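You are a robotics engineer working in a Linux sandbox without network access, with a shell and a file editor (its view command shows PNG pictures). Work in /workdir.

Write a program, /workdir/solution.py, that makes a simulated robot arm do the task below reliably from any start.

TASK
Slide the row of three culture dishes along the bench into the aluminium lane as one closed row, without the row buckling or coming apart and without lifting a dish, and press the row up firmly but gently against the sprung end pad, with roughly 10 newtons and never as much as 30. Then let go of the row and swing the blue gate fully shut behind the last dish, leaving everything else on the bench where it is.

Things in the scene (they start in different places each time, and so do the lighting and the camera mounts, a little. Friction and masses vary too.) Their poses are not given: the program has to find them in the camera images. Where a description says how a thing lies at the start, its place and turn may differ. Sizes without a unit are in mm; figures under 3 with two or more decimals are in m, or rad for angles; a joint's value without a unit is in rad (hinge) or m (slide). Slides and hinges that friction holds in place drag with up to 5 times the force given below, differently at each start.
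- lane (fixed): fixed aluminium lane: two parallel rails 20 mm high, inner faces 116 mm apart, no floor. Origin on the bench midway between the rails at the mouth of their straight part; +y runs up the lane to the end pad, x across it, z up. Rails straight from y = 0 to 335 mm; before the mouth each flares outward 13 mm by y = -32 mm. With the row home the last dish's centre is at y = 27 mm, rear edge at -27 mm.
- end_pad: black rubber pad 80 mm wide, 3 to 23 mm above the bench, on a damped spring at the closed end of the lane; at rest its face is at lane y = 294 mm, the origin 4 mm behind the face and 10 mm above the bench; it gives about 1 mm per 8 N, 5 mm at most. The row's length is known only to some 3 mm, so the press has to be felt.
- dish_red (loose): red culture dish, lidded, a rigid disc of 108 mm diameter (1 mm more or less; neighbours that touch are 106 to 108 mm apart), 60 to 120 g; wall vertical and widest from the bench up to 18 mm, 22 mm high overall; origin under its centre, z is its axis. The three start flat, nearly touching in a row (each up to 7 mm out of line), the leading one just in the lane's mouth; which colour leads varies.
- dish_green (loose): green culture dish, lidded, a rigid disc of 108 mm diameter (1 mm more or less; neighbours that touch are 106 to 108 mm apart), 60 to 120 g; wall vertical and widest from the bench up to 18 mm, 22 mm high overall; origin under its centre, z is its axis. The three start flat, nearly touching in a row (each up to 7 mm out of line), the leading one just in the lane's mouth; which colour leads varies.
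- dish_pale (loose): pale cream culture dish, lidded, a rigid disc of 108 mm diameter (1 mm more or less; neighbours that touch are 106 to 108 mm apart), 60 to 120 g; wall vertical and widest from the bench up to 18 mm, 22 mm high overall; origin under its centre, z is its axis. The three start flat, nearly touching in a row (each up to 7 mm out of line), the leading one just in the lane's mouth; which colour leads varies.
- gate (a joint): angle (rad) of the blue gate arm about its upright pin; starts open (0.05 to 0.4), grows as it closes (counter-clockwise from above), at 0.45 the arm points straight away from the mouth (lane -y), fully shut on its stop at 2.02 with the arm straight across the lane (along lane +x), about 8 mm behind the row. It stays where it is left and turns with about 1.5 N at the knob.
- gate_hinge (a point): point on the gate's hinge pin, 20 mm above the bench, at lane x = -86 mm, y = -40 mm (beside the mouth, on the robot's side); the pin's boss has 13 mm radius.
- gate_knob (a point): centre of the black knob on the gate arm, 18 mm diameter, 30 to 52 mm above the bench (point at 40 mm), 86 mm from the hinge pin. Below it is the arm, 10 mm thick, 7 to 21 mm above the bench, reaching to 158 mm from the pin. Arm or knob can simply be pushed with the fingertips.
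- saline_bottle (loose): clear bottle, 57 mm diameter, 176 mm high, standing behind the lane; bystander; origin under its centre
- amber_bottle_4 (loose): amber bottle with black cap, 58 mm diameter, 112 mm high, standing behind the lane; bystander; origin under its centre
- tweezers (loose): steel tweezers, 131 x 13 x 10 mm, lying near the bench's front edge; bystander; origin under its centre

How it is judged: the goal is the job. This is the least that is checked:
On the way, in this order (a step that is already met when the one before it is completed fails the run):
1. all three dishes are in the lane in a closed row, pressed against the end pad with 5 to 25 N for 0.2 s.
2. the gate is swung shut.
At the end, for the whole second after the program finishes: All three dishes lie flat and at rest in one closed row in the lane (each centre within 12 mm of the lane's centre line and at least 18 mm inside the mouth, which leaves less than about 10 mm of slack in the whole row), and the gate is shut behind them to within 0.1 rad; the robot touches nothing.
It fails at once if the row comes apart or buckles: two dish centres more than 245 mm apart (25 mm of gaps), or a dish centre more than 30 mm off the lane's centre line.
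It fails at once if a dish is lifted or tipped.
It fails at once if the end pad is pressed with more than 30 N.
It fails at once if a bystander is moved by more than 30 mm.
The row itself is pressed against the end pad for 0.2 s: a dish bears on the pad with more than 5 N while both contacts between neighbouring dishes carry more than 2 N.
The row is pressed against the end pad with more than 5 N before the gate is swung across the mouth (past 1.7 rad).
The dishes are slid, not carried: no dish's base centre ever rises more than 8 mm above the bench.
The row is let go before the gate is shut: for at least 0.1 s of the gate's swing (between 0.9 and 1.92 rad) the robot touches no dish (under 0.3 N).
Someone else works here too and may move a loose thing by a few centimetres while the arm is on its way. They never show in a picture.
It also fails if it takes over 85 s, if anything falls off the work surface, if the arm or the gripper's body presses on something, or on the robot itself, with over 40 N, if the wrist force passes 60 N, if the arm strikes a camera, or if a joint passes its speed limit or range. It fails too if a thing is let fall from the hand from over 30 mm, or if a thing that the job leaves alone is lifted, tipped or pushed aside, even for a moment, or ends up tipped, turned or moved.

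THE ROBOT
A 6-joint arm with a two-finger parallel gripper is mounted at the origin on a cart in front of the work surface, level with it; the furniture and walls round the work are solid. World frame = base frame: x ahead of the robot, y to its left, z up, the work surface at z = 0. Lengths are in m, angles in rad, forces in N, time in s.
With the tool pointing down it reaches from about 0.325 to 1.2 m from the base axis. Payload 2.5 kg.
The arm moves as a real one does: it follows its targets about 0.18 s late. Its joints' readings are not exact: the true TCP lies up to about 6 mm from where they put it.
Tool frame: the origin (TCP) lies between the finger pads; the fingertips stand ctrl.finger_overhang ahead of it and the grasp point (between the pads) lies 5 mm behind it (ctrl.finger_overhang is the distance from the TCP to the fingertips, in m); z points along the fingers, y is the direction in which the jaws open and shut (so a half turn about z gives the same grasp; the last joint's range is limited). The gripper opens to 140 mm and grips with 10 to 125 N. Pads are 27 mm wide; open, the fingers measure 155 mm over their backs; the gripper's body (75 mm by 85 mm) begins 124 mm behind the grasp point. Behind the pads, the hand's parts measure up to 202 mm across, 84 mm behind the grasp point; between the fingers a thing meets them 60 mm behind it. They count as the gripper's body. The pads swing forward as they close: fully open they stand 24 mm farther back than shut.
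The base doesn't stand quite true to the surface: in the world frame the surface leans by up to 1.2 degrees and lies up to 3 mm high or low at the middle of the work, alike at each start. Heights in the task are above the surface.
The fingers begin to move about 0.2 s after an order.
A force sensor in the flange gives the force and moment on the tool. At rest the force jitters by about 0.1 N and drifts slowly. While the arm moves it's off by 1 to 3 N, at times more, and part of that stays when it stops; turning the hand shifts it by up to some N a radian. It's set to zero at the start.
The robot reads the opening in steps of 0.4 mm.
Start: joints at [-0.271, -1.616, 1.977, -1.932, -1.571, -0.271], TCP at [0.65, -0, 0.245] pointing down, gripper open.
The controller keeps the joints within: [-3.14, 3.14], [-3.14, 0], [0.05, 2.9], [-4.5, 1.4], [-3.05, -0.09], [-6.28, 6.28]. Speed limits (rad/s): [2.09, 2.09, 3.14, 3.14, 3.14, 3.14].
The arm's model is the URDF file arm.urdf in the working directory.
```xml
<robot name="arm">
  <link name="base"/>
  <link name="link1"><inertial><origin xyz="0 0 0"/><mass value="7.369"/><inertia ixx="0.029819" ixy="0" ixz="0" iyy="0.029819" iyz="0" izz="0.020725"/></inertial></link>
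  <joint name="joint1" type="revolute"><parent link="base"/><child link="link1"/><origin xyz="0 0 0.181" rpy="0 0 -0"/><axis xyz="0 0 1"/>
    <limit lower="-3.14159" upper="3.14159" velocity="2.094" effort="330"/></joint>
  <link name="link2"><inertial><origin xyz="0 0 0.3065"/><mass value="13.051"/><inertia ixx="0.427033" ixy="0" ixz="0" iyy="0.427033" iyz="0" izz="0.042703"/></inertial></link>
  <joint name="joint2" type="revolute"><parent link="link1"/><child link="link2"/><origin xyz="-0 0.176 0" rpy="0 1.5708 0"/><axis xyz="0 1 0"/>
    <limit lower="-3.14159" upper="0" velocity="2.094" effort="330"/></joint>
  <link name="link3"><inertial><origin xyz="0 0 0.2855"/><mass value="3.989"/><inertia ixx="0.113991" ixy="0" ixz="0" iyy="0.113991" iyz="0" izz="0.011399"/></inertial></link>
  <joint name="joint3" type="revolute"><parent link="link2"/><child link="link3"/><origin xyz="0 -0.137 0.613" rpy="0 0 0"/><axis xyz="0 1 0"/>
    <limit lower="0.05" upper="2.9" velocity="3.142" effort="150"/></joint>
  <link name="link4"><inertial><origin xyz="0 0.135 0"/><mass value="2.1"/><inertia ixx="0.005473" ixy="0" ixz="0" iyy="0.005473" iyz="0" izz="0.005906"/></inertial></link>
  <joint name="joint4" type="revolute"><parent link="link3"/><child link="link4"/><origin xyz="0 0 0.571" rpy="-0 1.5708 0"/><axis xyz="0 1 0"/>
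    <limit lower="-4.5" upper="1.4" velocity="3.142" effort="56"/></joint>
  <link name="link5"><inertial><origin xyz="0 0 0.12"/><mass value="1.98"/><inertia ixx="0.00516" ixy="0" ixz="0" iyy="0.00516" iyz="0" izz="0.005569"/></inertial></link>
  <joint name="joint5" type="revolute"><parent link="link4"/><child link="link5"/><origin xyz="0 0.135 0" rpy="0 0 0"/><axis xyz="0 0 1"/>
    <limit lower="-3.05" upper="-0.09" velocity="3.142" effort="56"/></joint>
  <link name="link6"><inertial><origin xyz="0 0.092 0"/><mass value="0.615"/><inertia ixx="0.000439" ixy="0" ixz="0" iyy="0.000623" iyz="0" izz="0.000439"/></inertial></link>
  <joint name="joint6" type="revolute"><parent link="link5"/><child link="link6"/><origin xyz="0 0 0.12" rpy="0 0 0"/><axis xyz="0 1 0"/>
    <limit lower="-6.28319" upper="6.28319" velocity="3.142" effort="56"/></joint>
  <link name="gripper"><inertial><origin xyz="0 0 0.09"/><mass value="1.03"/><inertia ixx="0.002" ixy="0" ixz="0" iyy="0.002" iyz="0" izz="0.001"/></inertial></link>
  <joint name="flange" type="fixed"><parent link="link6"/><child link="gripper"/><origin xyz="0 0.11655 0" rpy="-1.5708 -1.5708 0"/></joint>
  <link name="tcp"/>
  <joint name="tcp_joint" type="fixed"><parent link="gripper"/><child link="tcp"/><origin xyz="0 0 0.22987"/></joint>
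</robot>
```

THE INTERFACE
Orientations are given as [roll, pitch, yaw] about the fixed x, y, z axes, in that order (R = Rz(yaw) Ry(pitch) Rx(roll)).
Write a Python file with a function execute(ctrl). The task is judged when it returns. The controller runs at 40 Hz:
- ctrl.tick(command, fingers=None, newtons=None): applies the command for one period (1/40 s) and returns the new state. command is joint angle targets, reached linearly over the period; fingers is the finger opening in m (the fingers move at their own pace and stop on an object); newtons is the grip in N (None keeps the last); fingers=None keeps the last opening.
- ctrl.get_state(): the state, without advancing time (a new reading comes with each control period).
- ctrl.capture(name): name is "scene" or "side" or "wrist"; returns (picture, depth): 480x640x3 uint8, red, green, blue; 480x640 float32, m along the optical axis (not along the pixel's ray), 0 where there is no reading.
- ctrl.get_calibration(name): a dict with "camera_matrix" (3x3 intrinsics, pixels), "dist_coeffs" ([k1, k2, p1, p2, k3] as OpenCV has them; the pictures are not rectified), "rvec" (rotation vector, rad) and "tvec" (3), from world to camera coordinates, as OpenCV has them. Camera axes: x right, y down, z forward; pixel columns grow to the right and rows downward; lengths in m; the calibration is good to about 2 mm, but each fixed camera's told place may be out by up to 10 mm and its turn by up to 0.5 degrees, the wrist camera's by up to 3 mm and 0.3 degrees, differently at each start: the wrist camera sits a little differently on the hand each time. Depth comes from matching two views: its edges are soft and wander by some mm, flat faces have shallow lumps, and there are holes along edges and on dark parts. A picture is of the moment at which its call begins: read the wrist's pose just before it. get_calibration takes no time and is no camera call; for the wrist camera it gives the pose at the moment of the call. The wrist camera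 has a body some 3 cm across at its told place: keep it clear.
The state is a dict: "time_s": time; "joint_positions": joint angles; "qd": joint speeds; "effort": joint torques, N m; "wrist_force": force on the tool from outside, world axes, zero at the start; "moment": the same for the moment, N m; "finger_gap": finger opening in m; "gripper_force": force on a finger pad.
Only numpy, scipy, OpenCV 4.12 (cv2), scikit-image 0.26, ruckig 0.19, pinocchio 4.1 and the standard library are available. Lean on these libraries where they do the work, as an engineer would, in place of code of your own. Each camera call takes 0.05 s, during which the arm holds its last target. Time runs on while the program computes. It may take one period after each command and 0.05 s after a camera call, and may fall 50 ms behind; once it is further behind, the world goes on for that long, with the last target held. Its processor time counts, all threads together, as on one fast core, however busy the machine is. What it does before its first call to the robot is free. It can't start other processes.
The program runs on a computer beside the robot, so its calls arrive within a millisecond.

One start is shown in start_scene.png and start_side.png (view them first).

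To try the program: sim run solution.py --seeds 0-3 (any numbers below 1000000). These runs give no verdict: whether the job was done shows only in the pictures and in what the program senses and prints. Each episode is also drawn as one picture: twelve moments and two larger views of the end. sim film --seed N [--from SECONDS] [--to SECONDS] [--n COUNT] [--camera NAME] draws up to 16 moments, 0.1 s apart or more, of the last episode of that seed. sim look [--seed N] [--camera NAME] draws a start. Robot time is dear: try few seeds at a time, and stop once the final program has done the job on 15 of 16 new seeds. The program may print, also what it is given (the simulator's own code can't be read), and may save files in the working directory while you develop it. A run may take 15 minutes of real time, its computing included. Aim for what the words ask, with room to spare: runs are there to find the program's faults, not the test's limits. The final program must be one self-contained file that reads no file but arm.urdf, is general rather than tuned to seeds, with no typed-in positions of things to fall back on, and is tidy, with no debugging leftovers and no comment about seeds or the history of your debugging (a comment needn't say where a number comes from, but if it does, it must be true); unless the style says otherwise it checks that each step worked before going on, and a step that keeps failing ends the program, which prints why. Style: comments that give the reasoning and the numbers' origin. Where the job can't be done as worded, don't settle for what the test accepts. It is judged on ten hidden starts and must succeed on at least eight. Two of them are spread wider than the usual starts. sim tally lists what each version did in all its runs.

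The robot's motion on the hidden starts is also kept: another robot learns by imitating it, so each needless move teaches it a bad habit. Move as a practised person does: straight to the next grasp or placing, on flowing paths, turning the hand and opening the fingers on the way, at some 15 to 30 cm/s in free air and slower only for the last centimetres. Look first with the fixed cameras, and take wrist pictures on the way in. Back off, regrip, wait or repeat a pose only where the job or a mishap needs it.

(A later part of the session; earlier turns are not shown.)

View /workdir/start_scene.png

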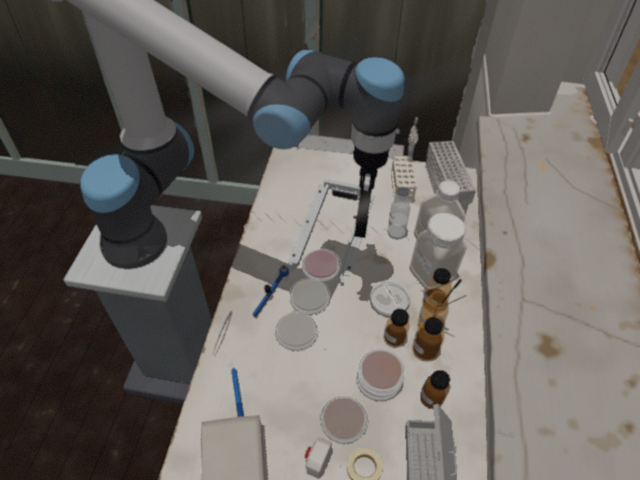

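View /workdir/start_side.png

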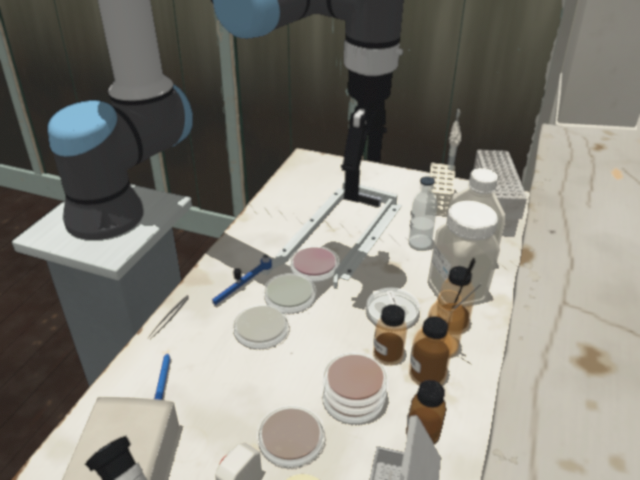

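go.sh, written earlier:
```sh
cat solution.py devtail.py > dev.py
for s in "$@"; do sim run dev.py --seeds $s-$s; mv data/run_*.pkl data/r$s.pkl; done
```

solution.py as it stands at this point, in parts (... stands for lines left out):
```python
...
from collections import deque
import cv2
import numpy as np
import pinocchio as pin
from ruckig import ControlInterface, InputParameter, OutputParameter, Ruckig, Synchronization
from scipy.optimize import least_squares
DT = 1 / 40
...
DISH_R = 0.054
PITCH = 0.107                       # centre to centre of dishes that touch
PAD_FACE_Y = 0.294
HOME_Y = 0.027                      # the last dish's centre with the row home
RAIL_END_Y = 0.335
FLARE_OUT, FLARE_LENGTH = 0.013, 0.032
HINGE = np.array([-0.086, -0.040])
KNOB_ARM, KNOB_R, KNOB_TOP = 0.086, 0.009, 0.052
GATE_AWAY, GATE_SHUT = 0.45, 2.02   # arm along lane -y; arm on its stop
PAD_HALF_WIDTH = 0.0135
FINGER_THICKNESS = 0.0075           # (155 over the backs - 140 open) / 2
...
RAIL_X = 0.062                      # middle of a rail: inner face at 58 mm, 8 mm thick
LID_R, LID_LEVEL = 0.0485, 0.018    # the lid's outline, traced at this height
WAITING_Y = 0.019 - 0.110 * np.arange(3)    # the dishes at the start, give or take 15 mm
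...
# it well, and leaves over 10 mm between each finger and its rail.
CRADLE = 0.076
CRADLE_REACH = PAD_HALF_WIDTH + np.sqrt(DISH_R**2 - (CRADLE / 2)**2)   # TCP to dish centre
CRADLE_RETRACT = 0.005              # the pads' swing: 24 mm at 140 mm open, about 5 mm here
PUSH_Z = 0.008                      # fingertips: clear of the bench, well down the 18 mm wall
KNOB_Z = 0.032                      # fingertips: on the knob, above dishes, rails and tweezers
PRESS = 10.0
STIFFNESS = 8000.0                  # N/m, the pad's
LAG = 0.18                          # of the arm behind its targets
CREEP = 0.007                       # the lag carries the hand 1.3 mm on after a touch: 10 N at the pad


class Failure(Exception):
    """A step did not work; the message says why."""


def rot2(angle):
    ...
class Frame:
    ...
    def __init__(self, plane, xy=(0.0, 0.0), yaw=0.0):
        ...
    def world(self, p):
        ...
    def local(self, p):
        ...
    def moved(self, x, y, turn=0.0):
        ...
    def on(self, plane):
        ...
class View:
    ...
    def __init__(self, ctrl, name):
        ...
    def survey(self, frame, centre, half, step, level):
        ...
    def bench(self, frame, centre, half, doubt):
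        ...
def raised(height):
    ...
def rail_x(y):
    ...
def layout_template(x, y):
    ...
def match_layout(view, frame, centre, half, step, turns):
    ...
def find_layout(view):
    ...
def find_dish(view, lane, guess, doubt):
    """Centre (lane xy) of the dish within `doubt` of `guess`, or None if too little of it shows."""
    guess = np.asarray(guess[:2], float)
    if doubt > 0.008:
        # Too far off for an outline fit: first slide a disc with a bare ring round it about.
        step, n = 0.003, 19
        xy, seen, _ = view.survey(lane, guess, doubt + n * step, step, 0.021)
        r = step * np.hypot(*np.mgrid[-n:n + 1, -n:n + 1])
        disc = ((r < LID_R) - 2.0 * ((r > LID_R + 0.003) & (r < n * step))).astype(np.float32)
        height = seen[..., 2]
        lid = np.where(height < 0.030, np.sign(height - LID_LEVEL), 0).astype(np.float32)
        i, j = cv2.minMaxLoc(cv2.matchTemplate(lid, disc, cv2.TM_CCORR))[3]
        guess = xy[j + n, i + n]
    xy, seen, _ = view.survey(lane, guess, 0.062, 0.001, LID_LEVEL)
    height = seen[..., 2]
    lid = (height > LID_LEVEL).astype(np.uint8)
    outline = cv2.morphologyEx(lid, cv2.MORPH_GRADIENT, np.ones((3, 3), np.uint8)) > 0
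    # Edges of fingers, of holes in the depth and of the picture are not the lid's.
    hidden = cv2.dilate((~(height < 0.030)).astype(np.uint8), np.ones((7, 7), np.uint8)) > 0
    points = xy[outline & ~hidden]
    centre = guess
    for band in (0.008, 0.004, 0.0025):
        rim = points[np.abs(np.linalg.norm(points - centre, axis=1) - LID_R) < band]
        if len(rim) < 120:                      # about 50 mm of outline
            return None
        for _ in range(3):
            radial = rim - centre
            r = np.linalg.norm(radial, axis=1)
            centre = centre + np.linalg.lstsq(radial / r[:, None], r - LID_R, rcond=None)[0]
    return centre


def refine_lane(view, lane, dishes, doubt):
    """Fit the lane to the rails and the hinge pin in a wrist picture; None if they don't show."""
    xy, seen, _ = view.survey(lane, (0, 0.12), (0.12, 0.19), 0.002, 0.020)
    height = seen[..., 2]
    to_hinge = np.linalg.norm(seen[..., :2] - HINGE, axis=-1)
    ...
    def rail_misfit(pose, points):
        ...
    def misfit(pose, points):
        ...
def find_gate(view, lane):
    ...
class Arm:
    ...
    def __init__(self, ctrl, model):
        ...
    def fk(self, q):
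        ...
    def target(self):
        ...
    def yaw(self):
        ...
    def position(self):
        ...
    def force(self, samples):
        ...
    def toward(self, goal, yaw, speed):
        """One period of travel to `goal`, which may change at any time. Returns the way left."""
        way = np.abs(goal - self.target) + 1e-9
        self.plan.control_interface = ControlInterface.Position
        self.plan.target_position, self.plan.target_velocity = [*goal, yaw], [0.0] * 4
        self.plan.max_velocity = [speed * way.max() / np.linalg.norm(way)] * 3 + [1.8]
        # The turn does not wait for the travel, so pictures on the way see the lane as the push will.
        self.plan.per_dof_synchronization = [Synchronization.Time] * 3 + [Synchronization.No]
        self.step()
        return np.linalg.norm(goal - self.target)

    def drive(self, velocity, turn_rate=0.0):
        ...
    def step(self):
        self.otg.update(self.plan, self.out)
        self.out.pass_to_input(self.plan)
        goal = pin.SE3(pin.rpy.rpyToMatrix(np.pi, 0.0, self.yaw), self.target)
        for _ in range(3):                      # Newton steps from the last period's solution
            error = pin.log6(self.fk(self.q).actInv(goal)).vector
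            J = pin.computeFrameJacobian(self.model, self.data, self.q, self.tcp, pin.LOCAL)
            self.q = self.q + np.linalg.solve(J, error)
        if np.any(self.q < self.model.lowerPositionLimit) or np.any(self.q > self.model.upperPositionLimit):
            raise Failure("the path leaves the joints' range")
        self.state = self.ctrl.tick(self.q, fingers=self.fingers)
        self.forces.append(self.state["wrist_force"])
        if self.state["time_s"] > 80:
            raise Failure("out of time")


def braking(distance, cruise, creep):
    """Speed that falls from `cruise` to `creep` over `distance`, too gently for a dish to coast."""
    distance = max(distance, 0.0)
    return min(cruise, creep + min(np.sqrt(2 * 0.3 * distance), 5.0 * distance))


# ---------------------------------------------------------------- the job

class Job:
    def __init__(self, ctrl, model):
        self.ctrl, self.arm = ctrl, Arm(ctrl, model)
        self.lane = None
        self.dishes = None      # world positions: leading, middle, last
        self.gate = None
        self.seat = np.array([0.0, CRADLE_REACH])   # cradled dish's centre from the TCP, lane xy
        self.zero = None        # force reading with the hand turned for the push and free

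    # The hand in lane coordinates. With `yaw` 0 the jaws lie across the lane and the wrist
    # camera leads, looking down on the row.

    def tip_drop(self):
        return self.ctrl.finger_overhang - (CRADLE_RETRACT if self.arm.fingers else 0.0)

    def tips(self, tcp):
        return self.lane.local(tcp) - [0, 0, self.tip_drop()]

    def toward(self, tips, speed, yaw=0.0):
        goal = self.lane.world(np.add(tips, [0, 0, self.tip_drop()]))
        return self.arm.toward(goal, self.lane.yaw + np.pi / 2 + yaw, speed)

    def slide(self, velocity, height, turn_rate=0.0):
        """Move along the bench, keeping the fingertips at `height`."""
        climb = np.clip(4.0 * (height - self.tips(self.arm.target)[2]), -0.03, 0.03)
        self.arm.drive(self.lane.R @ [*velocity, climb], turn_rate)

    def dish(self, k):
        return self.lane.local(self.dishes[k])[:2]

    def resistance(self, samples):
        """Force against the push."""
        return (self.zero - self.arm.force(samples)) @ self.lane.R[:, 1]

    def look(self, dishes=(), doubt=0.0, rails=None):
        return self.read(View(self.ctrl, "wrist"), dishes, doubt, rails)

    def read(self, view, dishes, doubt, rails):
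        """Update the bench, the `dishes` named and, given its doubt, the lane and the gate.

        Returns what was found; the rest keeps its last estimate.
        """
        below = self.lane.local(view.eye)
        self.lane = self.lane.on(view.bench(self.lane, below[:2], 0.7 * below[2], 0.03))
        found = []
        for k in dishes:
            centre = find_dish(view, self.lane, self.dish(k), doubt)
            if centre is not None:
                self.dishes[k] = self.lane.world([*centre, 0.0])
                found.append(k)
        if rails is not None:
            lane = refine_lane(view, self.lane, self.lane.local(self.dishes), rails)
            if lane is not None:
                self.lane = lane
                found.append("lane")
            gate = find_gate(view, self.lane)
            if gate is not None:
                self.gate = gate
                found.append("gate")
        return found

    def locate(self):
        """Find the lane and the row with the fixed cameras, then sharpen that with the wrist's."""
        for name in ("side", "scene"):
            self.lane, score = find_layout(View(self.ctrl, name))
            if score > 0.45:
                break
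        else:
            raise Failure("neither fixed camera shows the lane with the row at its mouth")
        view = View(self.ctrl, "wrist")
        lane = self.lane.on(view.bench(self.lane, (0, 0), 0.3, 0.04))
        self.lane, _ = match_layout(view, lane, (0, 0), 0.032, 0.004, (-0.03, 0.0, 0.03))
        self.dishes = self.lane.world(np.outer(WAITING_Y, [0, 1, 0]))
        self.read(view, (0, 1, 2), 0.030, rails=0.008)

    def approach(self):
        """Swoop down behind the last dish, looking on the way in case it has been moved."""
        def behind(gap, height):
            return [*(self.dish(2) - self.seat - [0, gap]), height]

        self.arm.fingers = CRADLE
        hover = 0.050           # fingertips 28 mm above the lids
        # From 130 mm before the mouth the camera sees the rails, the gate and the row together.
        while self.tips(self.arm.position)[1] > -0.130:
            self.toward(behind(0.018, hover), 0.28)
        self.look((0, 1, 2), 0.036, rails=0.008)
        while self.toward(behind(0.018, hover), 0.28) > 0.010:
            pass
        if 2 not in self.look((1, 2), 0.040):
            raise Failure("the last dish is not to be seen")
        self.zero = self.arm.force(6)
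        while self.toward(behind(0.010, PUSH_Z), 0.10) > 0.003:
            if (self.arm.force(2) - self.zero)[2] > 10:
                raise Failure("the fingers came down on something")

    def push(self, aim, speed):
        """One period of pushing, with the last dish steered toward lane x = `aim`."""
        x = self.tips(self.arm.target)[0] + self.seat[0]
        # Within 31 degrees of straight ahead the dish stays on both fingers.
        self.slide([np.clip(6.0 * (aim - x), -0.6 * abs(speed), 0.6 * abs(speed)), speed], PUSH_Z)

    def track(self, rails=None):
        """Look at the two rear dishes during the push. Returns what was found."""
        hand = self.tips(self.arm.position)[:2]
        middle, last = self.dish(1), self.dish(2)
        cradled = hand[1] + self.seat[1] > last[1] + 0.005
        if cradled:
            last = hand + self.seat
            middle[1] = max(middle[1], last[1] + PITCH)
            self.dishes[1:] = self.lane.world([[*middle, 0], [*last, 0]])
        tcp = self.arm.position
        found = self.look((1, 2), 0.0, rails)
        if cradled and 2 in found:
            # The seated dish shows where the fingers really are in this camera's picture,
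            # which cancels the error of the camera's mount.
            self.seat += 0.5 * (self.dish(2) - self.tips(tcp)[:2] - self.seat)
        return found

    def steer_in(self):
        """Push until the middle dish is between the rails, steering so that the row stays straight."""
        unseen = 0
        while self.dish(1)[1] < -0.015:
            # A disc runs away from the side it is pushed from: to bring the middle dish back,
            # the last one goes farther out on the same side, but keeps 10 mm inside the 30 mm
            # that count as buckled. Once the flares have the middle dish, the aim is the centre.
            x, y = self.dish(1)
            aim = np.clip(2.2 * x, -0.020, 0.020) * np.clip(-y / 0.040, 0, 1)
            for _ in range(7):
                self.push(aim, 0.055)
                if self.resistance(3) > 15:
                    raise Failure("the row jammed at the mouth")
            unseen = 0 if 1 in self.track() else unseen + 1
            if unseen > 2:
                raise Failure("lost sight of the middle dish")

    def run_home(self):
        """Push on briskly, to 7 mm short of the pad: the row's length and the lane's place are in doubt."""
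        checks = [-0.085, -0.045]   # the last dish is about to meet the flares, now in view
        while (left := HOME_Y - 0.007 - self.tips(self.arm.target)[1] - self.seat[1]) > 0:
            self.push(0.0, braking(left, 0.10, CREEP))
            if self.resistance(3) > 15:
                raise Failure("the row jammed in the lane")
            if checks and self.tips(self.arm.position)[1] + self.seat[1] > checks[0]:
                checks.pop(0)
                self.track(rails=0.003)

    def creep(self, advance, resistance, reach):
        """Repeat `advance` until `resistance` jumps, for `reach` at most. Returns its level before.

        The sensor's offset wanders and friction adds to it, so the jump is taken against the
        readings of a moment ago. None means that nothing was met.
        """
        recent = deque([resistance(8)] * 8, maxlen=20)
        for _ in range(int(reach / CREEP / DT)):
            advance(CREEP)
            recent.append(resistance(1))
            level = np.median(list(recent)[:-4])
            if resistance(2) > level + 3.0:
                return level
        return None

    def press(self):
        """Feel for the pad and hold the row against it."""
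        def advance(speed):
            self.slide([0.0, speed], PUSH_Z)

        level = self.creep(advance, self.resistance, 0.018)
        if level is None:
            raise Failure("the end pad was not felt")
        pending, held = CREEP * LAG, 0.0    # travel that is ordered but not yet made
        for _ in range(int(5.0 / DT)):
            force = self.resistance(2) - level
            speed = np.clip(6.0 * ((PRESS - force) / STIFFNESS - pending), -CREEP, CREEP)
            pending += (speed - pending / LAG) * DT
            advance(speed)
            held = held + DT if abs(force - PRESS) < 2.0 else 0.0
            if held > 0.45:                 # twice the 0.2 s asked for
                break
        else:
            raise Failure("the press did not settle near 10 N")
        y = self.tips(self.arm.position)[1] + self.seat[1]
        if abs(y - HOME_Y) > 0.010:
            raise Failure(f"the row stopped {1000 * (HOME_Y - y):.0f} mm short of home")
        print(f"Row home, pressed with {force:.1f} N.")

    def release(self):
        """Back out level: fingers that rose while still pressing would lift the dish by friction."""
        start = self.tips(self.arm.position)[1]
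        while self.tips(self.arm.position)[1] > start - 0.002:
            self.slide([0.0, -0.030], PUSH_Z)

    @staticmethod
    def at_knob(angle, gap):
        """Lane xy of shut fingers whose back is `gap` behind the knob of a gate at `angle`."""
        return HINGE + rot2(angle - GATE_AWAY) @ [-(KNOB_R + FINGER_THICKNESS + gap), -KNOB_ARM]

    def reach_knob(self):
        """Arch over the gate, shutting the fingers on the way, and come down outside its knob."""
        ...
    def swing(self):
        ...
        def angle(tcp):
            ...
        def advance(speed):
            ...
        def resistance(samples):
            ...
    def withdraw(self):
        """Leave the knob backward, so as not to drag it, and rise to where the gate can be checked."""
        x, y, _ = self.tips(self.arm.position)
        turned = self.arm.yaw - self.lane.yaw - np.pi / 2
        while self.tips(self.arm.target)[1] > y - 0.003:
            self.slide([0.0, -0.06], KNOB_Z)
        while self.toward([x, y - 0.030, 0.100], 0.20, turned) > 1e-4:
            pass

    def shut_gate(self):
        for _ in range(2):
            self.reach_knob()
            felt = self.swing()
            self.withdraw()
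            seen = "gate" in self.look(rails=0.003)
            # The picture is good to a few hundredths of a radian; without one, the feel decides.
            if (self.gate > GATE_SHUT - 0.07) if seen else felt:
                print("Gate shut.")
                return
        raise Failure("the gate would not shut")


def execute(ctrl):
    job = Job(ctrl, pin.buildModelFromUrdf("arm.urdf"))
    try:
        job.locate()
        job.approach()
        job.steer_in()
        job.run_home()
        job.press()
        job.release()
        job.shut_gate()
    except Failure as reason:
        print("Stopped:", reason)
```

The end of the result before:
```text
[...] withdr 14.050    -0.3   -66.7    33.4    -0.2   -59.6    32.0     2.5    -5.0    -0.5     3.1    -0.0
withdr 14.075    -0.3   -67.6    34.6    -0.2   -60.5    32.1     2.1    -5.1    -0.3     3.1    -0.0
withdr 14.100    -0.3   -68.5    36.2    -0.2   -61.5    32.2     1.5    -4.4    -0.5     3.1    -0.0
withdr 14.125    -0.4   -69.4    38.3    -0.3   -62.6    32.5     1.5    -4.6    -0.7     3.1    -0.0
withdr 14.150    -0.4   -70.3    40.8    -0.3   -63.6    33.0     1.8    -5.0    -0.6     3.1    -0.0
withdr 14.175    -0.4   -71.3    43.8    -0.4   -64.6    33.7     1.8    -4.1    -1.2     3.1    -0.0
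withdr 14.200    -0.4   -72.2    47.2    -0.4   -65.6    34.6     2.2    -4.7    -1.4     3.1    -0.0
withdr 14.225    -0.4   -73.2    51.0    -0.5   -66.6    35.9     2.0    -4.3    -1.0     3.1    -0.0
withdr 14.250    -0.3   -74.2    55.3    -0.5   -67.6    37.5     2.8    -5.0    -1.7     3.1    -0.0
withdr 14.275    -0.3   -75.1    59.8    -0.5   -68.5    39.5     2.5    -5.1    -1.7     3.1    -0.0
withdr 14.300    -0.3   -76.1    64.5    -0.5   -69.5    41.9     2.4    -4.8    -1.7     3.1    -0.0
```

```bash
cd /workdir; python - <<'E'
s=open('solution.py').read()
def R(a,b):
    global s
    assert s.count(a)==1,a
    s=s.replace(a,b)
R('''STIFFNESS = 8000.0                  # N/m, the pad's
''','''STIFFNESS = 4000.0                  # N/m, measured: the pad's 8 N/mm in series with arm and fingers
''')
R('''CREEP = 0.007                       # the lag carries the hand 1.3 mm on after a touch: 10 N at the pad
''','''CREEP = 0.009                       # the lag carries the hand 1.6 mm on after a touch: 6 N at the pad
JAM = 15.0                          # far above the 1 to 2 N that sliding the row takes
''')
R('''def rot2(''','''class Jam(Failure):
    """The row did not get home; backing off and looking again may help."""


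def rot2(''')
R('''        return np.linalg.norm(goal - self.target)

''','''        # What is left of the turn counts as the arc that the cradle's fingers have yet to make.
        return np.linalg.norm([*(goal - self.target), (yaw - self.yaw) * CRADLE / 2])

''')
R('''        for name in ("side", "scene"):
            self.lane, score = find_layout(View(self.ctrl, name))
            if score > 0.45:
                break
        else:
            raise''','''        matches = [find_layout(View(self.ctrl, name)) for name in ("side", "scene")]
        self.lane, score = max(matches, key=lambda match: match[1])
        if score < 0.4:         # a true match scores about 0.6
            raise''')
a=s.index('        while self.toward(behind(0.018, hover), 0.28) > 0.010');b=s.index('    def push(')
s=s[:a]+'''        for _ in range(3):
            while self.toward(behind(0.018, hover), 0.28) > 0.010:
                pass
            if 2 not in self.look((1, 2), 0.045):
                continue
            self.zero = self.arm.force(6)
            while (self.arm.force(2) - self.zero)[2] < 8:   # else a finger has landed on something
                if self.toward(behind(0.010, PUSH_Z), 0.10) < 0.003:
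                    return
        raise Failure("found no free place behind the last dish")

'''+s[b:]
R('''0.6 * abs(speed), 0.6 * abs(speed)), speed], PUSH_Z)
''','''0.7 * speed, 0.7 * speed), speed], PUSH_Z)
        if self.resistance(3) > JAM:
            raise Jam("the row jammed on its way in")
''')
R("Within 31 degrees","Within 35 degrees")
R('''            for _ in range(7):
                self.push(aim, 0.055)
                if self.resistance(3) > 15:
                    raise Failure("the row jammed at the mouth")
            unseen = 0 if 1 in self.track() else unseen + 1
''','''            for _ in range(6):      # a picture every 10 mm
                self.push(aim, 0.065)
            unseen = 0 if 1 in self.track(doubt=0.030 if unseen else 0.0) else unseen + 1
''')
R("def track(self, rails=None)","def track(self, doubt=0.0, rails=None)")
R("self.look((1, 2), 0.0, rails)","self.look((1, 2), doubt, rails)")
R("-0.020, 0.020)","-0.022, 0.022)");R("keeps 10 mm inside","keeps 8 mm inside")
R('''            if self.resistance(3) > 15:
                raise Failure("the row jammed in the lane")
''','')
R("braking(left, 0.10, CREEP)","braking(left, 0.11, CREEP)")
R("HOME_Y - 0.007 -","HOME_Y - 0.006 -");R("to 7 mm short","to 6 mm short")
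R("abs(force - PRESS) < 2.0","abs(force - PRESS) < 1.5")
R("held > 0.45:  ","held >= 0.4:  ")
R('raise Failure(f"the row stopped {1000 * (HOME_Y - y):.0f} mm short of home")','raise Jam(f"the row stopped {1000 * abs(HOME_Y - y):.0f} mm from home")')
R('raise Failure("the press did','raise Jam("the press did')
R("start - 0.002:","start - 0.003:")
R('''    @staticmethod
''','''    def push_row(self):
        for last_try in (False, True):
            try:
                self.steer_in()
                self.run_home()
                self.press()
                self.release()
                return
            except Jam:
                self.release()
                if last_try:
                    raise
                self.look((1, 2), 0.030, rails=0.003)

    @staticmethod
''')
R('''        job.steer_in()
        job.run_home()
        job.press()
        job.release()
        job.shut_gate()
''','''        job.push_row()
        job.shut_gate()
        job.check_row()
''')
R('''            seen = "gate" in self.look(rails=0.003)
''','''            seen = "gate" in self.look((1, 2), 0.012, rails=0.003)
''')
R('''        print(f"Row home''','''        self.dishes = self.lane.world(np.outer(y + PITCH * np.array([2, 1, 0]), [0, 1, 0]))
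        print(f"Row home''')
R('''

def execute''','''
    def check_row(self):
        """The last picture shows the two rear dishes: they must still be home and touching."""
        middle, last = self.dish(1), self.dish(2)
        if abs(last[1] - HOME_Y) > 0.008 or abs(np.linalg.norm(middle - last) - PITCH) > 0.005:
            raise Failure("the row did not stay closed up at the pad")


def execute''')
R("y - 0.030, 0.100]","y - 0.025, 0.085]")
open('solution.py','w').write(s)
E
bash go.sh 2 1 10 11
```

```text
seed 2: ran (14.92 s, 0.12 s of it while the program computed)
  peaks (forces smoothed over 0.04 s; joint_speed as a share of its limit): {'wrist_N': 18.62, 'joint_speed': 0.68}
  printed:
      t0.27 31ms [0, 1, 2, 'lane', 'gate'] tip [ 95.5 -64.  225.3] d [  -1.7   23.3   -8.5  -86.7  -14.1 -196.6] dl [ 3.8 -1.7 -0. ] 0.012 g 0.322 seat [ 0.  51.9]
    [locate] 0.00-0.27 tips [ 95.5 -64.  225.3] None
      t1.02 27ms [0, 1, 2, 'lane', 'gate'] tip [  55.5 -132.1  168.1] d [  -0.8   23.9   -7.8  -86.3  -13.4 -195.5] dl [ 1.4 -2.4 -0.6] -0.001 g 0.306 seat [ 0.  51.9]
      t1.62 8ms [1, 2] tip [   5.6 -236.4   77.1] d [  -0.8   23.9   -4.1  -87.   -11.  -196.8] dl [-0.   0.  -0.7] 0.000 g 0.306 seat [ 0.  51.9]
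    [approach] 0.27-2.17 tips [ -12.  -261.8   25.5] None
      t2.37 4ms [1, 2] tip [ -11.5 -259.7   13.8] d [  -0.8   23.9   -4.5  -86.9  -10.8 -196.1] dl [-0.   0.  -0.3] 0.000 g 0.306 seat [ 0.  51.9]
      t2.57 8ms [1, 2] tip [ -10.1 -253.4    8.7] d [  -0.8   23.9   -4.4  -87.   -10.8 -196.3] dl [ 0.  -0.   0.1] 0.000 g 0.306 seat [ 0.  51.9]
      t2.77 8ms [1, 2] tip [  -9.7 -244.2    8. ] d [  -0.8   23.9   -4.5  -86.7  -10.4 -195.3] dl [ 0.  -0.   0.1] 0.000 g 0.306 seat [ 0.  51.9]
      t2.97 4ms [1, 2] tip [  -9.6 -234.5    8. ] d [  -0.8   23.9   -3.4  -80.    -9.1 -187.1] dl [ 0.  -0.   0.1] 0.000 g 0.306 seat [ 0.  51.9]
      t3.17 8ms [1, 2] tip [  -9.6 -224.8    7.9] d [  -0.8   23.9   -3.1  -70.5   -9.  -177.4] dl [ 0.  -0.   0.1] 0.000 g 0.306 seat [ 0.3 49.6]
      t3.37 8ms [1, 2] tip [  -8.6 -215.1    7.9] d [  -0.8   23.9   -2.   -61.    -8.1 -167.8] dl [ 0. -0.  0.] 0.000 g 0.306 seat [ 0.4 48.5]
      t3.57 4ms [1, 2] tip [  -7.5 -205.3    7.9] d [  -0.8   23.9   -0.7  -50.8   -6.9 -158. ] dl [ 0. -0.  0.] 0.000 g 0.306 seat [ 0.4 47.9]
      t3.77 4ms [1, 2] tip [  -5.8 -195.6    7.8] d [  -0.8   23.9    0.7  -41.2   -5.4 -148.2] dl [ 0.  -0.   0.1] 0.000 g 0.306 seat [ 0.5 47.6]
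      t3.97 8ms [1, 2] tip [  -3.5 -185.9    7.9] d [  -0.8   23.9    2.2  -31.4   -3.1 -138.6] dl [ 0.  -0.   0.1] 0.000 g 0.306 seat [ 0.5 47.5]
      t4.17 4ms [1, 2] tip [  -0.9 -176.1    7.9] d [  -0.8   23.9    3.8  -21.4   -0.3 -128.7] dl [ 0.  -0.   0.1] 0.000 g 0.306 seat [ 0.5 47.4]
      t4.37 4ms [1, 2] tip [   1.7 -166.4    7.9] d [  -0.8   23.9    5.1  -11.6    2.2 -118.9] dl [ 0.  -0.   0.1] 0.000 g 0.306 seat [ 0.5 47.4]
    [steer_in] 2.17-4.37 tips [   1.7 -166.4    7.9] None
      t4.84 20ms [1, 2, 'lane', 'gate'] tip [  -0.4 -131.8    7.8] d [ -1.7  24.    3.4  22.7   0.3 -84.5] dl [ 0.9 -0.   0.3] 0.002 g 0.311 seat [ 0.5 47.4]
      t5.27 20ms [1, 2, 'lane', 'gate'] tip [ -0.6 -91.6   7.7] d [ -1.6  23.1   3.3  62.9   0.1 -44.3] dl [-0.1  0.8  0.3] -0.000 g 0.303 seat [ 0.6 47.3]
    [run_home] 4.37-5.92 tips [ -0.7 -30.7   8. ] None
    Row home, pressed with 9.3 N.
    [press] 5.92-7.74 tips [ -0.6 -17.4   8.1] None
    [release] 7.74-8.09 tips [ -0.8 -20.6   8.1] None
    [reach_knob] 8.09-9.67 tips [-127.6 -118.9   56.4] None
    [swing] 9.67-12.64 tips [  1.2 -52.3  32.2] True
    [withdraw] 12.64-13.47 tips [  1.7 -73.   75.1] None
      t13.52 20ms [1, 2, 'lane', 'gate'] tip [  1.  -77.   74.8] d [ -0.8 239.6   4.9 134.8   2.5  27. ] dl [0.6 4.3 0.5] -0.001 g 2.021 seat [ 0.7 47.3]
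    Gate shut.
seed 2 drawn, picture: /workdir/pics/film_11_2.png
1 run
seed 1: ran (15.82 s, 0.05 s of it while the program computed)
  peaks (forces smoothed over 0.04 s; joint_speed as a share of its limit): {'wrist_N': 18.25, 'joint_speed': 0.69}
  printed:
      t0.20 28ms [0, 1, 2, 'lane'] tip [108.5  12.  224.8] d [  -3.8    9.6   -3.2  -99.8   -4.9 -209.4] dl [-0.8  1.6 -0. ] -0.003 g None seat [ 0.  51.9]
    [locate] 0.00-0.20 tips [108.5  12.  224.8] None
      t1.27 24ms [0, 1, 2, 'lane', 'gate'] tip [  51.6 -131.9  140.2] d [  -3.3    9.2   -3.4 -101.4   -5.7 -210.9] dl [-0.3 -3.4 -1.1] 0.004 g 0.143 seat [ 0.  51.9]
      t1.88 12ms [1, 2] tip [  10.2 -251.9   75. ] d [  -3.2    9.1   -2.  -102.4   -4.6 -212.3] dl [-0.   0.  -1.3] 0.000 g 0.143 seat [ 0.  51.9]
    [approach] 0.20-2.42 tips [  -4.7 -277.3   24.2] None
      t2.62 9ms [1, 2] tip [  -4.9 -275.    13. ] d [  -3.2    9.1   -1.7 -102.3   -4.7 -211.4] dl [-0.   0.  -0.1] 0.000 g 0.143 seat [ 0.  51.9]
      t2.83 8ms [1, 2] tip [  -4.7 -268.8    8.6] d [  -3.2    9.1   -1.9 -102.2   -4.8 -211.6] dl [-0.   0.  -0.1] 0.000 g 0.143 seat [ 0.  51.9]
      t3.02 8ms [1, 2] tip [  -4.1 -259.6    8.1] d [  -3.2    9.1   -1.9 -101.9   -5.6 -209.9] dl [ 0.  -0.   0.1] 0.000 g 0.143 seat [ 0.  51.9]
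      t3.23 8ms [1, 2] tip [  -4.1 -250.     8. ] d [  -3.2    9.1   -1.9  -94.9   -6.5 -201.4] dl [ 0.  -0.   0.2] 0.000 g 0.143 seat [ 0.  51.9]
      t3.42 6ms [1, 2] tip [  -4.  -240.3    7.9] d [  -3.2    9.1   -1.2  -85.3   -6.5 -191.8] dl [-0.  0. -0.] 0.000 g 0.143 seat [-1.2 50.3]
      t3.62 8ms [1, 2] tip [  -3.3 -230.5    7.9] d [  -3.2    9.2   -0.8  -75.3   -5.7 -181.9] dl [ 0.  -0.   0.1] 0.000 g 0.143 seat [-1.9 49.4]
      t3.83 8ms [1, 2] tip [  -1.8 -220.7    7.9] d [  -3.2    9.2    0.3  -65.5   -4.3 -172.2] dl [ 0.  -0.   0.2] 0.000 g 0.143 seat [-2.1 49. ]
      t4.03 7ms [1, 2] tip [  -0.2 -211.     7.8] d [  -3.2    9.2    1.6  -55.8   -2.7 -162.5] dl [ 0. -0.  0.] 0.000 g 0.143 seat [-2.3 48.8]
      t4.22 4ms [1, 2] tip [   1.9 -201.2    7.9] d [  -3.2    9.2    3.   -46.1   -0.6 -152.7] dl [ 0.  -0.   0.2] 0.000 g 0.143 seat [-2.4 48.6]
      t4.42 8ms [1, 2] tip [   4.3 -191.4    7.9] d [  -3.2    9.2    4.8  -36.1    1.9 -142.9] dl [ 0.  -0.   0.1] 0.000 g 0.143 seat [-2.4 48.6]
      t4.62 8ms [1, 2] tip [   7.1 -181.6    7.9] d [  -3.2    9.2    6.8  -26.4    4.7 -133.1] dl [ 0. -0.  0.] 0.000 g 0.143 seat [-2.5 48.5]
      t4.83 8ms [1, 2] tip [   9.9 -171.9    7.9] d [  -3.2    9.2    6.4  -16.4    7.3 -123.4] dl [ 0.  -0.   0.1] 0.000 g 0.143 seat [-2.5 48.5]
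      t5.03 8ms [1, 2] tip [  11.3 -162.2    7.8] d [  -3.2    9.2    3.8   -6.8    8.9 -113.6] dl [ 0. -0.  0.] 0.000 g 0.143 seat [-2.6 48.5]
    [steer_in] 2.42-5.03 tips [  11.3 -162.2    7.8] None
      t5.45 20ms [1, 2, 'lane', 'gate'] tip [   5.5 -130.5    7.8] d [ -3.1  11.2   3.1  24.9   3.  -81.8] dl [-0.1 -2.   0.2] -0.001 g 0.134 seat [-2.5 48.6]
      t5.85 20ms [1, 2, 'lane', 'gate'] tip [  2.9 -93.3   7.6] d [ -3.   10.2   1.4  62.    0.5 -44.8] dl [-0.1  1.   0.4] 0.002 g 0.128 seat [-2.5 48.6]
    [run_home] 5.03-6.50 tips [  2.7 -32.    8. ] None
    Row home, pressed with 9.5 N.
    [press] 6.50-8.60 tips [  3.  -17.8   8.5] None
    [release] 8.60-8.95 tips [  2.8 -20.9   8.2] None
    [reach_knob] 8.95-10.55 tips [-140.9 -111.4   56.5] None
    [swing] 10.55-13.55 tips [  1.7 -53.5  32.8] True
    [withdraw] 13.55-14.38 tips [  1.8 -74.2  75.1] None
      t14.43 23ms [1, 2, 'lane', 'gate'] tip [ -0.8 -74.4  75. ] d [ -2.7 244.4   4.4 136.    2.8  27.9] dl [2.9 0.3 0.3] 0.001 g 2.021 seat [-2.4 48.5]
    Gate shut.
seed 1 drawn, picture: /workdir/pics/film_12_1.png
1 run
seed 10: ran (15.59 s, 0.07 s of it while the program computed)
  peaks (forces smoothed over 0.04 s; joint_speed as a share of its limit): {'wrist_N': 15.44, 'joint_speed': 0.69}
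  printed:
      t0.22 29ms [0, 1, 2, 'lane', 'gate'] tip [105.2 -29.6 226.2] d [  -2.3   -3.6   -1.1 -113.5    1.7 -222.6] dl [ 1.8 15.9  0. ] 0.004 g 0.113 seat [ 0.  51.9]
    [locate] 0.00-0.22 tips [105.2 -29.6 226.2] None
      t1.09 24ms [0, 1, 2, 'lane', 'gate'] tip [  64.5 -128.7  159.4] d [  -2.6   -2.6    0.7 -113.3    4.2 -222.5] dl [-0.8 -3.8 -0.5] -0.002 g 0.118 seat [ 0.  51.9]
      t1.77 8ms [1, 2] tip [  21.  -261.8   75.6] d [  -2.6   -2.7    2.  -114.9    5.  -224.7] dl [-0.   0.  -1.6] 0.000 g 0.118 seat [ 0.  51.9]
    [approach] 0.22-2.32 tips [   4.7 -289.4   24.8] None
      t2.52 4ms [1, 2] tip [   4.7 -287.5   13.4] d [  -2.6   -2.7    2.5 -115.2    5.1 -224.4] dl [-0.   0.  -0.3] 0.000 g 0.118 seat [ 0.  51.9]
      t2.72 11ms [1, 2] tip [   4.8 -281.4    8.7] d [  -2.6   -2.7    2.5 -115.     5.  -224.3] dl [ 0.  -0.   0.1] 0.000 g 0.118 seat [ 0.  51.9]
      t2.92 8ms [1, 2] tip [   5.1 -272.3    8.1] d [  -2.6   -2.7    2.4 -114.9    4.  -222.5] dl [ 0. -0.  0.] 0.000 g 0.118 seat [ 0.  51.9]
      t3.12 8ms [1, 2] tip [   5.4 -262.7    8. ] d [  -2.6   -2.7    1.6 -107.4    3.  -214.2] dl [ 0.  -0.   0.1] 0.000 g 0.118 seat [ 0.  51.9]
      t3.32 4ms [1, 2] tip [   5.3 -252.9    7.9] d [  -2.6   -2.7    1.1  -98.     3.1 -204.6] dl [ 0.  -0.   0.1] 0.000 g 0.118 seat [-1.2 50.2]
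      t3.52 8ms [1, 2] tip [   5.  -243.2    7.9] d [  -2.6   -2.7    0.4  -87.9    2.8 -194.7] dl [ 0. -0.  0.] 0.000 g 0.118 seat [-1.7 49.3]
      t3.72 8ms [1, 2] tip [   4.5 -233.4    7.9] d [  -2.6   -2.7   -0.6  -78.4    2.2 -185. ] dl [ 0.  -0.   0.1] 0.000 g 0.118 seat [-2.  48.9]
      t3.92 8ms [1, 2] tip [   3.5 -223.7    7.9] d [  -2.6   -2.7   -1.8  -68.5    1.3 -175.3] dl [ 0.  -0.   0.1] 0.000 g 0.118 seat [-2.1 48.6]
      t4.12 8ms [1, 2] tip [   1.9 -213.9    7.9] d [  -2.6   -2.7   -3.1  -58.9   -0.4 -165.3] dl [ 0. -0.  0.] 0.000 g 0.118 seat [-2.2 48.5]
      t4.32 8ms [1, 2] tip [  -0.3 -204.1    7.9] d [  -2.6   -2.7   -5.   -48.9   -2.7 -155.6] dl [ 0.  -0.   0.2] 0.000 g 0.118 seat [-2.3 48.5]
      t4.52 4ms [1, 2] tip [  -2.8 -194.3    7.9] d [  -2.6   -2.7   -7.3  -39.3   -5.1 -145.9] dl [-0.  0. -0.] 0.000 g 0.118 seat [-2.3 48.5]
      t4.72 4ms [1, 2] tip [  -6.1 -184.5    7.9] d [  -2.6   -2.7   -9.5  -29.4   -8.4 -136.2] dl [ 0.  -0.   0.2] 0.000 g 0.118 seat [-2.3 48.5]
      t4.92 4ms [1, 2] tip [  -9.9 -174.7    7.9] d [  -2.6   -2.7   -8.   -19.5  -12.  -126.2] dl [-0.  0. -0.] 0.000 g 0.118 seat [-2.2 48.4]
      t5.12 8ms [1, 2] tip [ -11.7 -165.     7.9] d [  -2.6   -2.7   -5.   -10.1  -14.  -116.6] dl [ 0.  -0.   0.1] 0.000 g 0.118 seat [-2.2 48.4]
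    [steer_in] 2.32-5.12 tips [ -11.7 -165.     7.9] None
      t5.57 22ms [1, 2, 'lane', 'gate'] tip [   0.4 -130.5    7.8] d [ -2.3  -0.5   2.6  24.5  -2.1 -82. ] dl [-0.3 -2.2  0.4] -0.000 g 0.117 seat [-2.2 48.4]
      t5.97 23ms [1, 2, 'lane', 'gate'] tip [  2.3 -93.9   7.7] d [ -2.5  -2.3   4.   61.1   0.1 -45.6] dl [0.2 1.8 0.2] 0.000 g 0.114 seat [-2.3 48.5]
    [run_home] 5.12-6.62 tips [  2.3 -31.9   8. ] None
    Row home, pressed with 9.4 N.
    [press] 6.62-8.39 tips [  2.5 -18.8   8.2] None
    [release] 8.39-8.74 tips [  2.2 -22.    8.1] None
    [reach_knob] 8.74-10.37 tips [-142.  -108.9   56.4] None
    [swing] 10.37-13.32 tips [  1.2 -53.5  32.4] True
    [withdraw] 13.32-14.14 tips [  1.6 -74.3  75.1] None
      t14.19 23ms [1, 2, 'lane', 'gate'] tip [ -1.1 -75.2  74.9] d [ -3.  242.7   5.3 134.1   2.2  26.6] dl [3.  0.9 0.1] 0.000 g 2.021 seat [-2.3 48.4]
    Gate shut.
seed 10 drawn, picture: /workdir/pics/film_13_10.png
1 run
seed 11: ran (15.16 s, 0.08 s of it while the program computed)
  peaks (forces smoothed over 0.04 s; joint_speed as a share of its limit): {'wrist_N': 19.51, 'joint_speed': 0.7}
  printed:
      t0.23 24ms [0, 1, 2, 'lane', 'gate'] tip [114.3  75.1 225.9] d [  -5.8   30.1   -2.9  -78.8   -3.2 -186.5] dl [ 0.8 -3.2 -0. ] -0.006 g 0.335 seat [ 0.  51.9]
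    [locate] 0.00-0.23 tips [114.3  75.1 225.9] None
      t1.53 24ms [0, 1, 2, 'lane', 'gate'] tip [  39.2 -129.3  121.8] d [  -3.5   31.6   -2.2  -77.6   -3.4 -187.2] dl [ 4.6 -2.7 -2. ] 0.002 g 0.344 seat [ 0.  51.9]
      t2.01 8ms [1, 2] tip [  12.3 -223.7   74.4] d [  -3.5   31.6   -1.5  -77.7   -3.4 -187.4] dl [-0.   0.  -0.8] 0.000 g 0.344 seat [ 0.  51.9]
    [approach] 0.23-2.53 tips [  -3.4 -253.2   25.2] None
      t2.73 8ms [1, 2] tip [  -3.5 -250.6   13.6] d [  -3.5   31.6   -1.7  -77.7   -3.8 -187.1] dl [-0.   0.  -0.3] 0.000 g 0.344 seat [ 0.  51.9]
      t2.93 11ms [1, 2] tip [  -3.4 -244.     8.7] d [  -3.5   31.6   -1.8  -77.4   -3.8 -187.1] dl [ 0.  -0.   0.1] 0.000 g 0.344 seat [ 0.  51.9]
      t3.13 8ms [1, 2] tip [  -3.6 -234.7    8.1] d [  -3.5   31.6   -1.4  -77.6   -3.6 -186.2] dl [ 0.  -0.   0.1] 0.000 g 0.344 seat [ 0.  51.9]
      t3.33 8ms [1, 2] tip [  -3.6 -225.1    8. ] d [  -3.5   31.6   -1.8  -71.1   -2.3 -177.8] dl [ 0.  -0.   0.1] 0.000 g 0.344 seat [ 0.  51.9]
      t3.53 8ms [1, 2] tip [  -3.5 -215.4    7.9] d [  -3.5   31.6   -2.7  -61.4   -2.2 -168.1] dl [ 0. -0.  0.] 0.000 g 0.344 seat [ 0.6 49.6]
      t3.73 4ms [1, 2] tip [  -4.1 -205.6    7.9] d [  -3.5   31.6   -3.5  -51.4   -2.8 -158.5] dl [ 0.  -0.   0.1] 0.000 g 0.344 seat [ 1.  48.4]
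      t3.93 8ms [1, 2] tip [  -5.6 -195.9    7.9] d [  -3.5   31.6   -4.4  -41.7   -4.4 -148.6] dl [ 0. -0.  0.] 0.000 g 0.344 seat [ 1.1 47.8]
      t4.13 8ms [1, 2] tip [  -7.5 -186.1    7.8] d [  -3.5   31.6   -5.6  -32.1   -6.2 -138.9] dl [ 0.  -0.   0.2] 0.000 g 0.344 seat [ 1.2 47.5]
      t4.33 4ms [1, 2] tip [  -9.3 -176.3    7.8] d [  -3.5   31.6   -6.7  -22.4   -7.9 -129.2] dl [ 0.  -0.   0.1] 0.000 g 0.344 seat [ 1.2 47.3]
      t4.53 8ms [1, 2] tip [ -10.3 -166.6    7.8] d [  -3.5   31.6   -7.3  -12.4   -9.1 -119.4] dl [ 0.  -0.   0.1] 0.000 g 0.344 seat [ 1.3 47.2]
    [steer_in] 2.53-4.53 tips [ -10.3 -166.6    7.8] None
      t5.01 20ms [1, 2, 'lane', 'gate'] tip [  -2.  -131.7    7.8] d [ -2.1  31.4  -0.3  22.4  -0.7 -84.8] dl [-1.4  0.2  0.3] 0.001 g 0.364 seat [ 1.3 47.2]
      t5.43 20ms [1, 2, 'lane', 'gate'] tip [ -0.6 -91.2   7.7] d [ -2.2  30.7   0.6  62.8   0.6 -44.1] dl [-0.   0.7  0.3] -0.001 g 0.359 seat [ 1.3 47.1]
    [run_home] 4.53-6.08 tips [ -1.2 -30.4   8.1] None
    Row home, pressed with 9.5 N.
    [press] 6.08-8.01 tips [ -1.  -16.7   8.3] None
    [release] 8.01-8.36 tips [ -1.3 -19.9   8.1] None
    [reach_knob] 8.36-9.93 tips [-123.1 -122.2   56.4] None
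    [swing] 9.93-12.88 tips [  1.6 -52.2  32.5] True
    [withdraw] 12.88-13.71 tips [  2.  -73.   75.1] None
      t13.76 16ms [1, 2, 'lane', 'gate'] tip [  1.5 -77.5  74.7] d [ -0.1 239.2   2.4 135.2   1.8  27.6] dl [0.2 5.1 0.8] 0.000 g 2.021 seat [ 1.2 47.1]
    Gate shut.
seed 11 drawn, picture: /workdir/pics/film_14_11.png
1 run
```

```bash
cd /workdir; cat > fit.py <<'E'
import pickle,numpy as np,glob,solution as S
np.set_printoptions(suppress=True,precision=2,linewidth=170)
A=[];b=[]
for f in sorted(glob.glob('data/r*.pkl')):
    L,V,_=pickle.load(open(f,'rb'))
    lane=S.Frame(*V[-2][3:4],V[-2][4][:2],V[-2][5])
    D=np.array([lane.local(v[6])[:,:2]*1e3 for v in V[2:-3]])
    for p,q in zip(D[:-1],D[1:]):
        ds=q[1,1]-p[1,1]
        if ds>8 and q[1,1]<-36 and abs(q[1,0])<18:
            m=(p+q)/2;x1=np.clip(m[0,0],-4,4)
            A.append([q[2,0]-p[2,0],ds*(m[1,0]-m[2,0])/107,ds*(m[1,0]-x1)/107]);b.append(q[1,0]-p[1,0])
    P=np.array([r[2:] for r in L if r[0] in('press','release')]);print(f,'press peak',np.median(P[:10,7])-P[:,7].min())
A=np.array(A);b=np.array(b);w=np.linalg.lstsq(A,b,rcond=None)[0];print(w,len(b),np.std(A@w-b),np.std(b))
print(np.c_[A,b,A@w])
E
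python fit.py
```

```text
data/r1.pkl press peak 10.558730223196473
data/r10.pkl press peak 10.017764122639313
data/r11.pkl press peak 9.569547651260253
data/r2.pkl press peak 9.995210131191975
data/r5.pkl press peak 9.268730768717738
[0.83 0.13 0.37] 25 0.5312689639013713 1.152013837739829
[[ 0.05  0.45  0.14  0.71  0.15]
 [ 0.8   0.49  0.2   0.48  0.8 ]
 [ 1.42  0.45  0.27  1.11  1.33]
 [ 1.65  0.42  0.37  1.23  1.56]
 [ 2.04  0.37  0.49  1.43  1.92]
 [ 0.05 -0.15  0.35 -0.5   0.16]
 [-0.33 -0.21  0.32 -0.72 -0.18]
 [-0.55 -0.23  0.22 -0.96 -0.4 ]
 [-0.96 -0.27  0.13 -1.24 -0.78]
 [-1.71 -0.26  0.01 -1.26 -1.44]
 [-2.21 -0.23 -0.13 -1.91 -1.91]
 [-2.41 -0.21 -0.32 -2.3  -2.14]
 [ 0.13  0.01  0.11 -0.83  0.15]
 [-0.62 -0.05  0.04 -0.8  -0.5 ]
 [-1.56 -0.03 -0.04 -0.92 -1.31]
 [ 0.1   0.54 -0.24  0.38  0.07]
 [ 0.92  0.56 -0.17  1.09  0.77]
 [ 1.22  0.61 -0.07  1.28  1.06]
 [ 1.59  0.57  0.06  1.42  1.41]
 [-0.09  0.39 -0.82 -0.63 -0.32]
 [-0.53  0.34 -0.93 -1.39 -0.74]
 [-0.33  0.24 -1.08 -1.79 -0.64]
 [-0.28  0.11 -1.18 -1.62 -0.66]
 [-0.03  0.04 -1.29 -0.15 -0.5 ]
 [ 0.03  0.07 -1.31  0.74 -0.45]]
```

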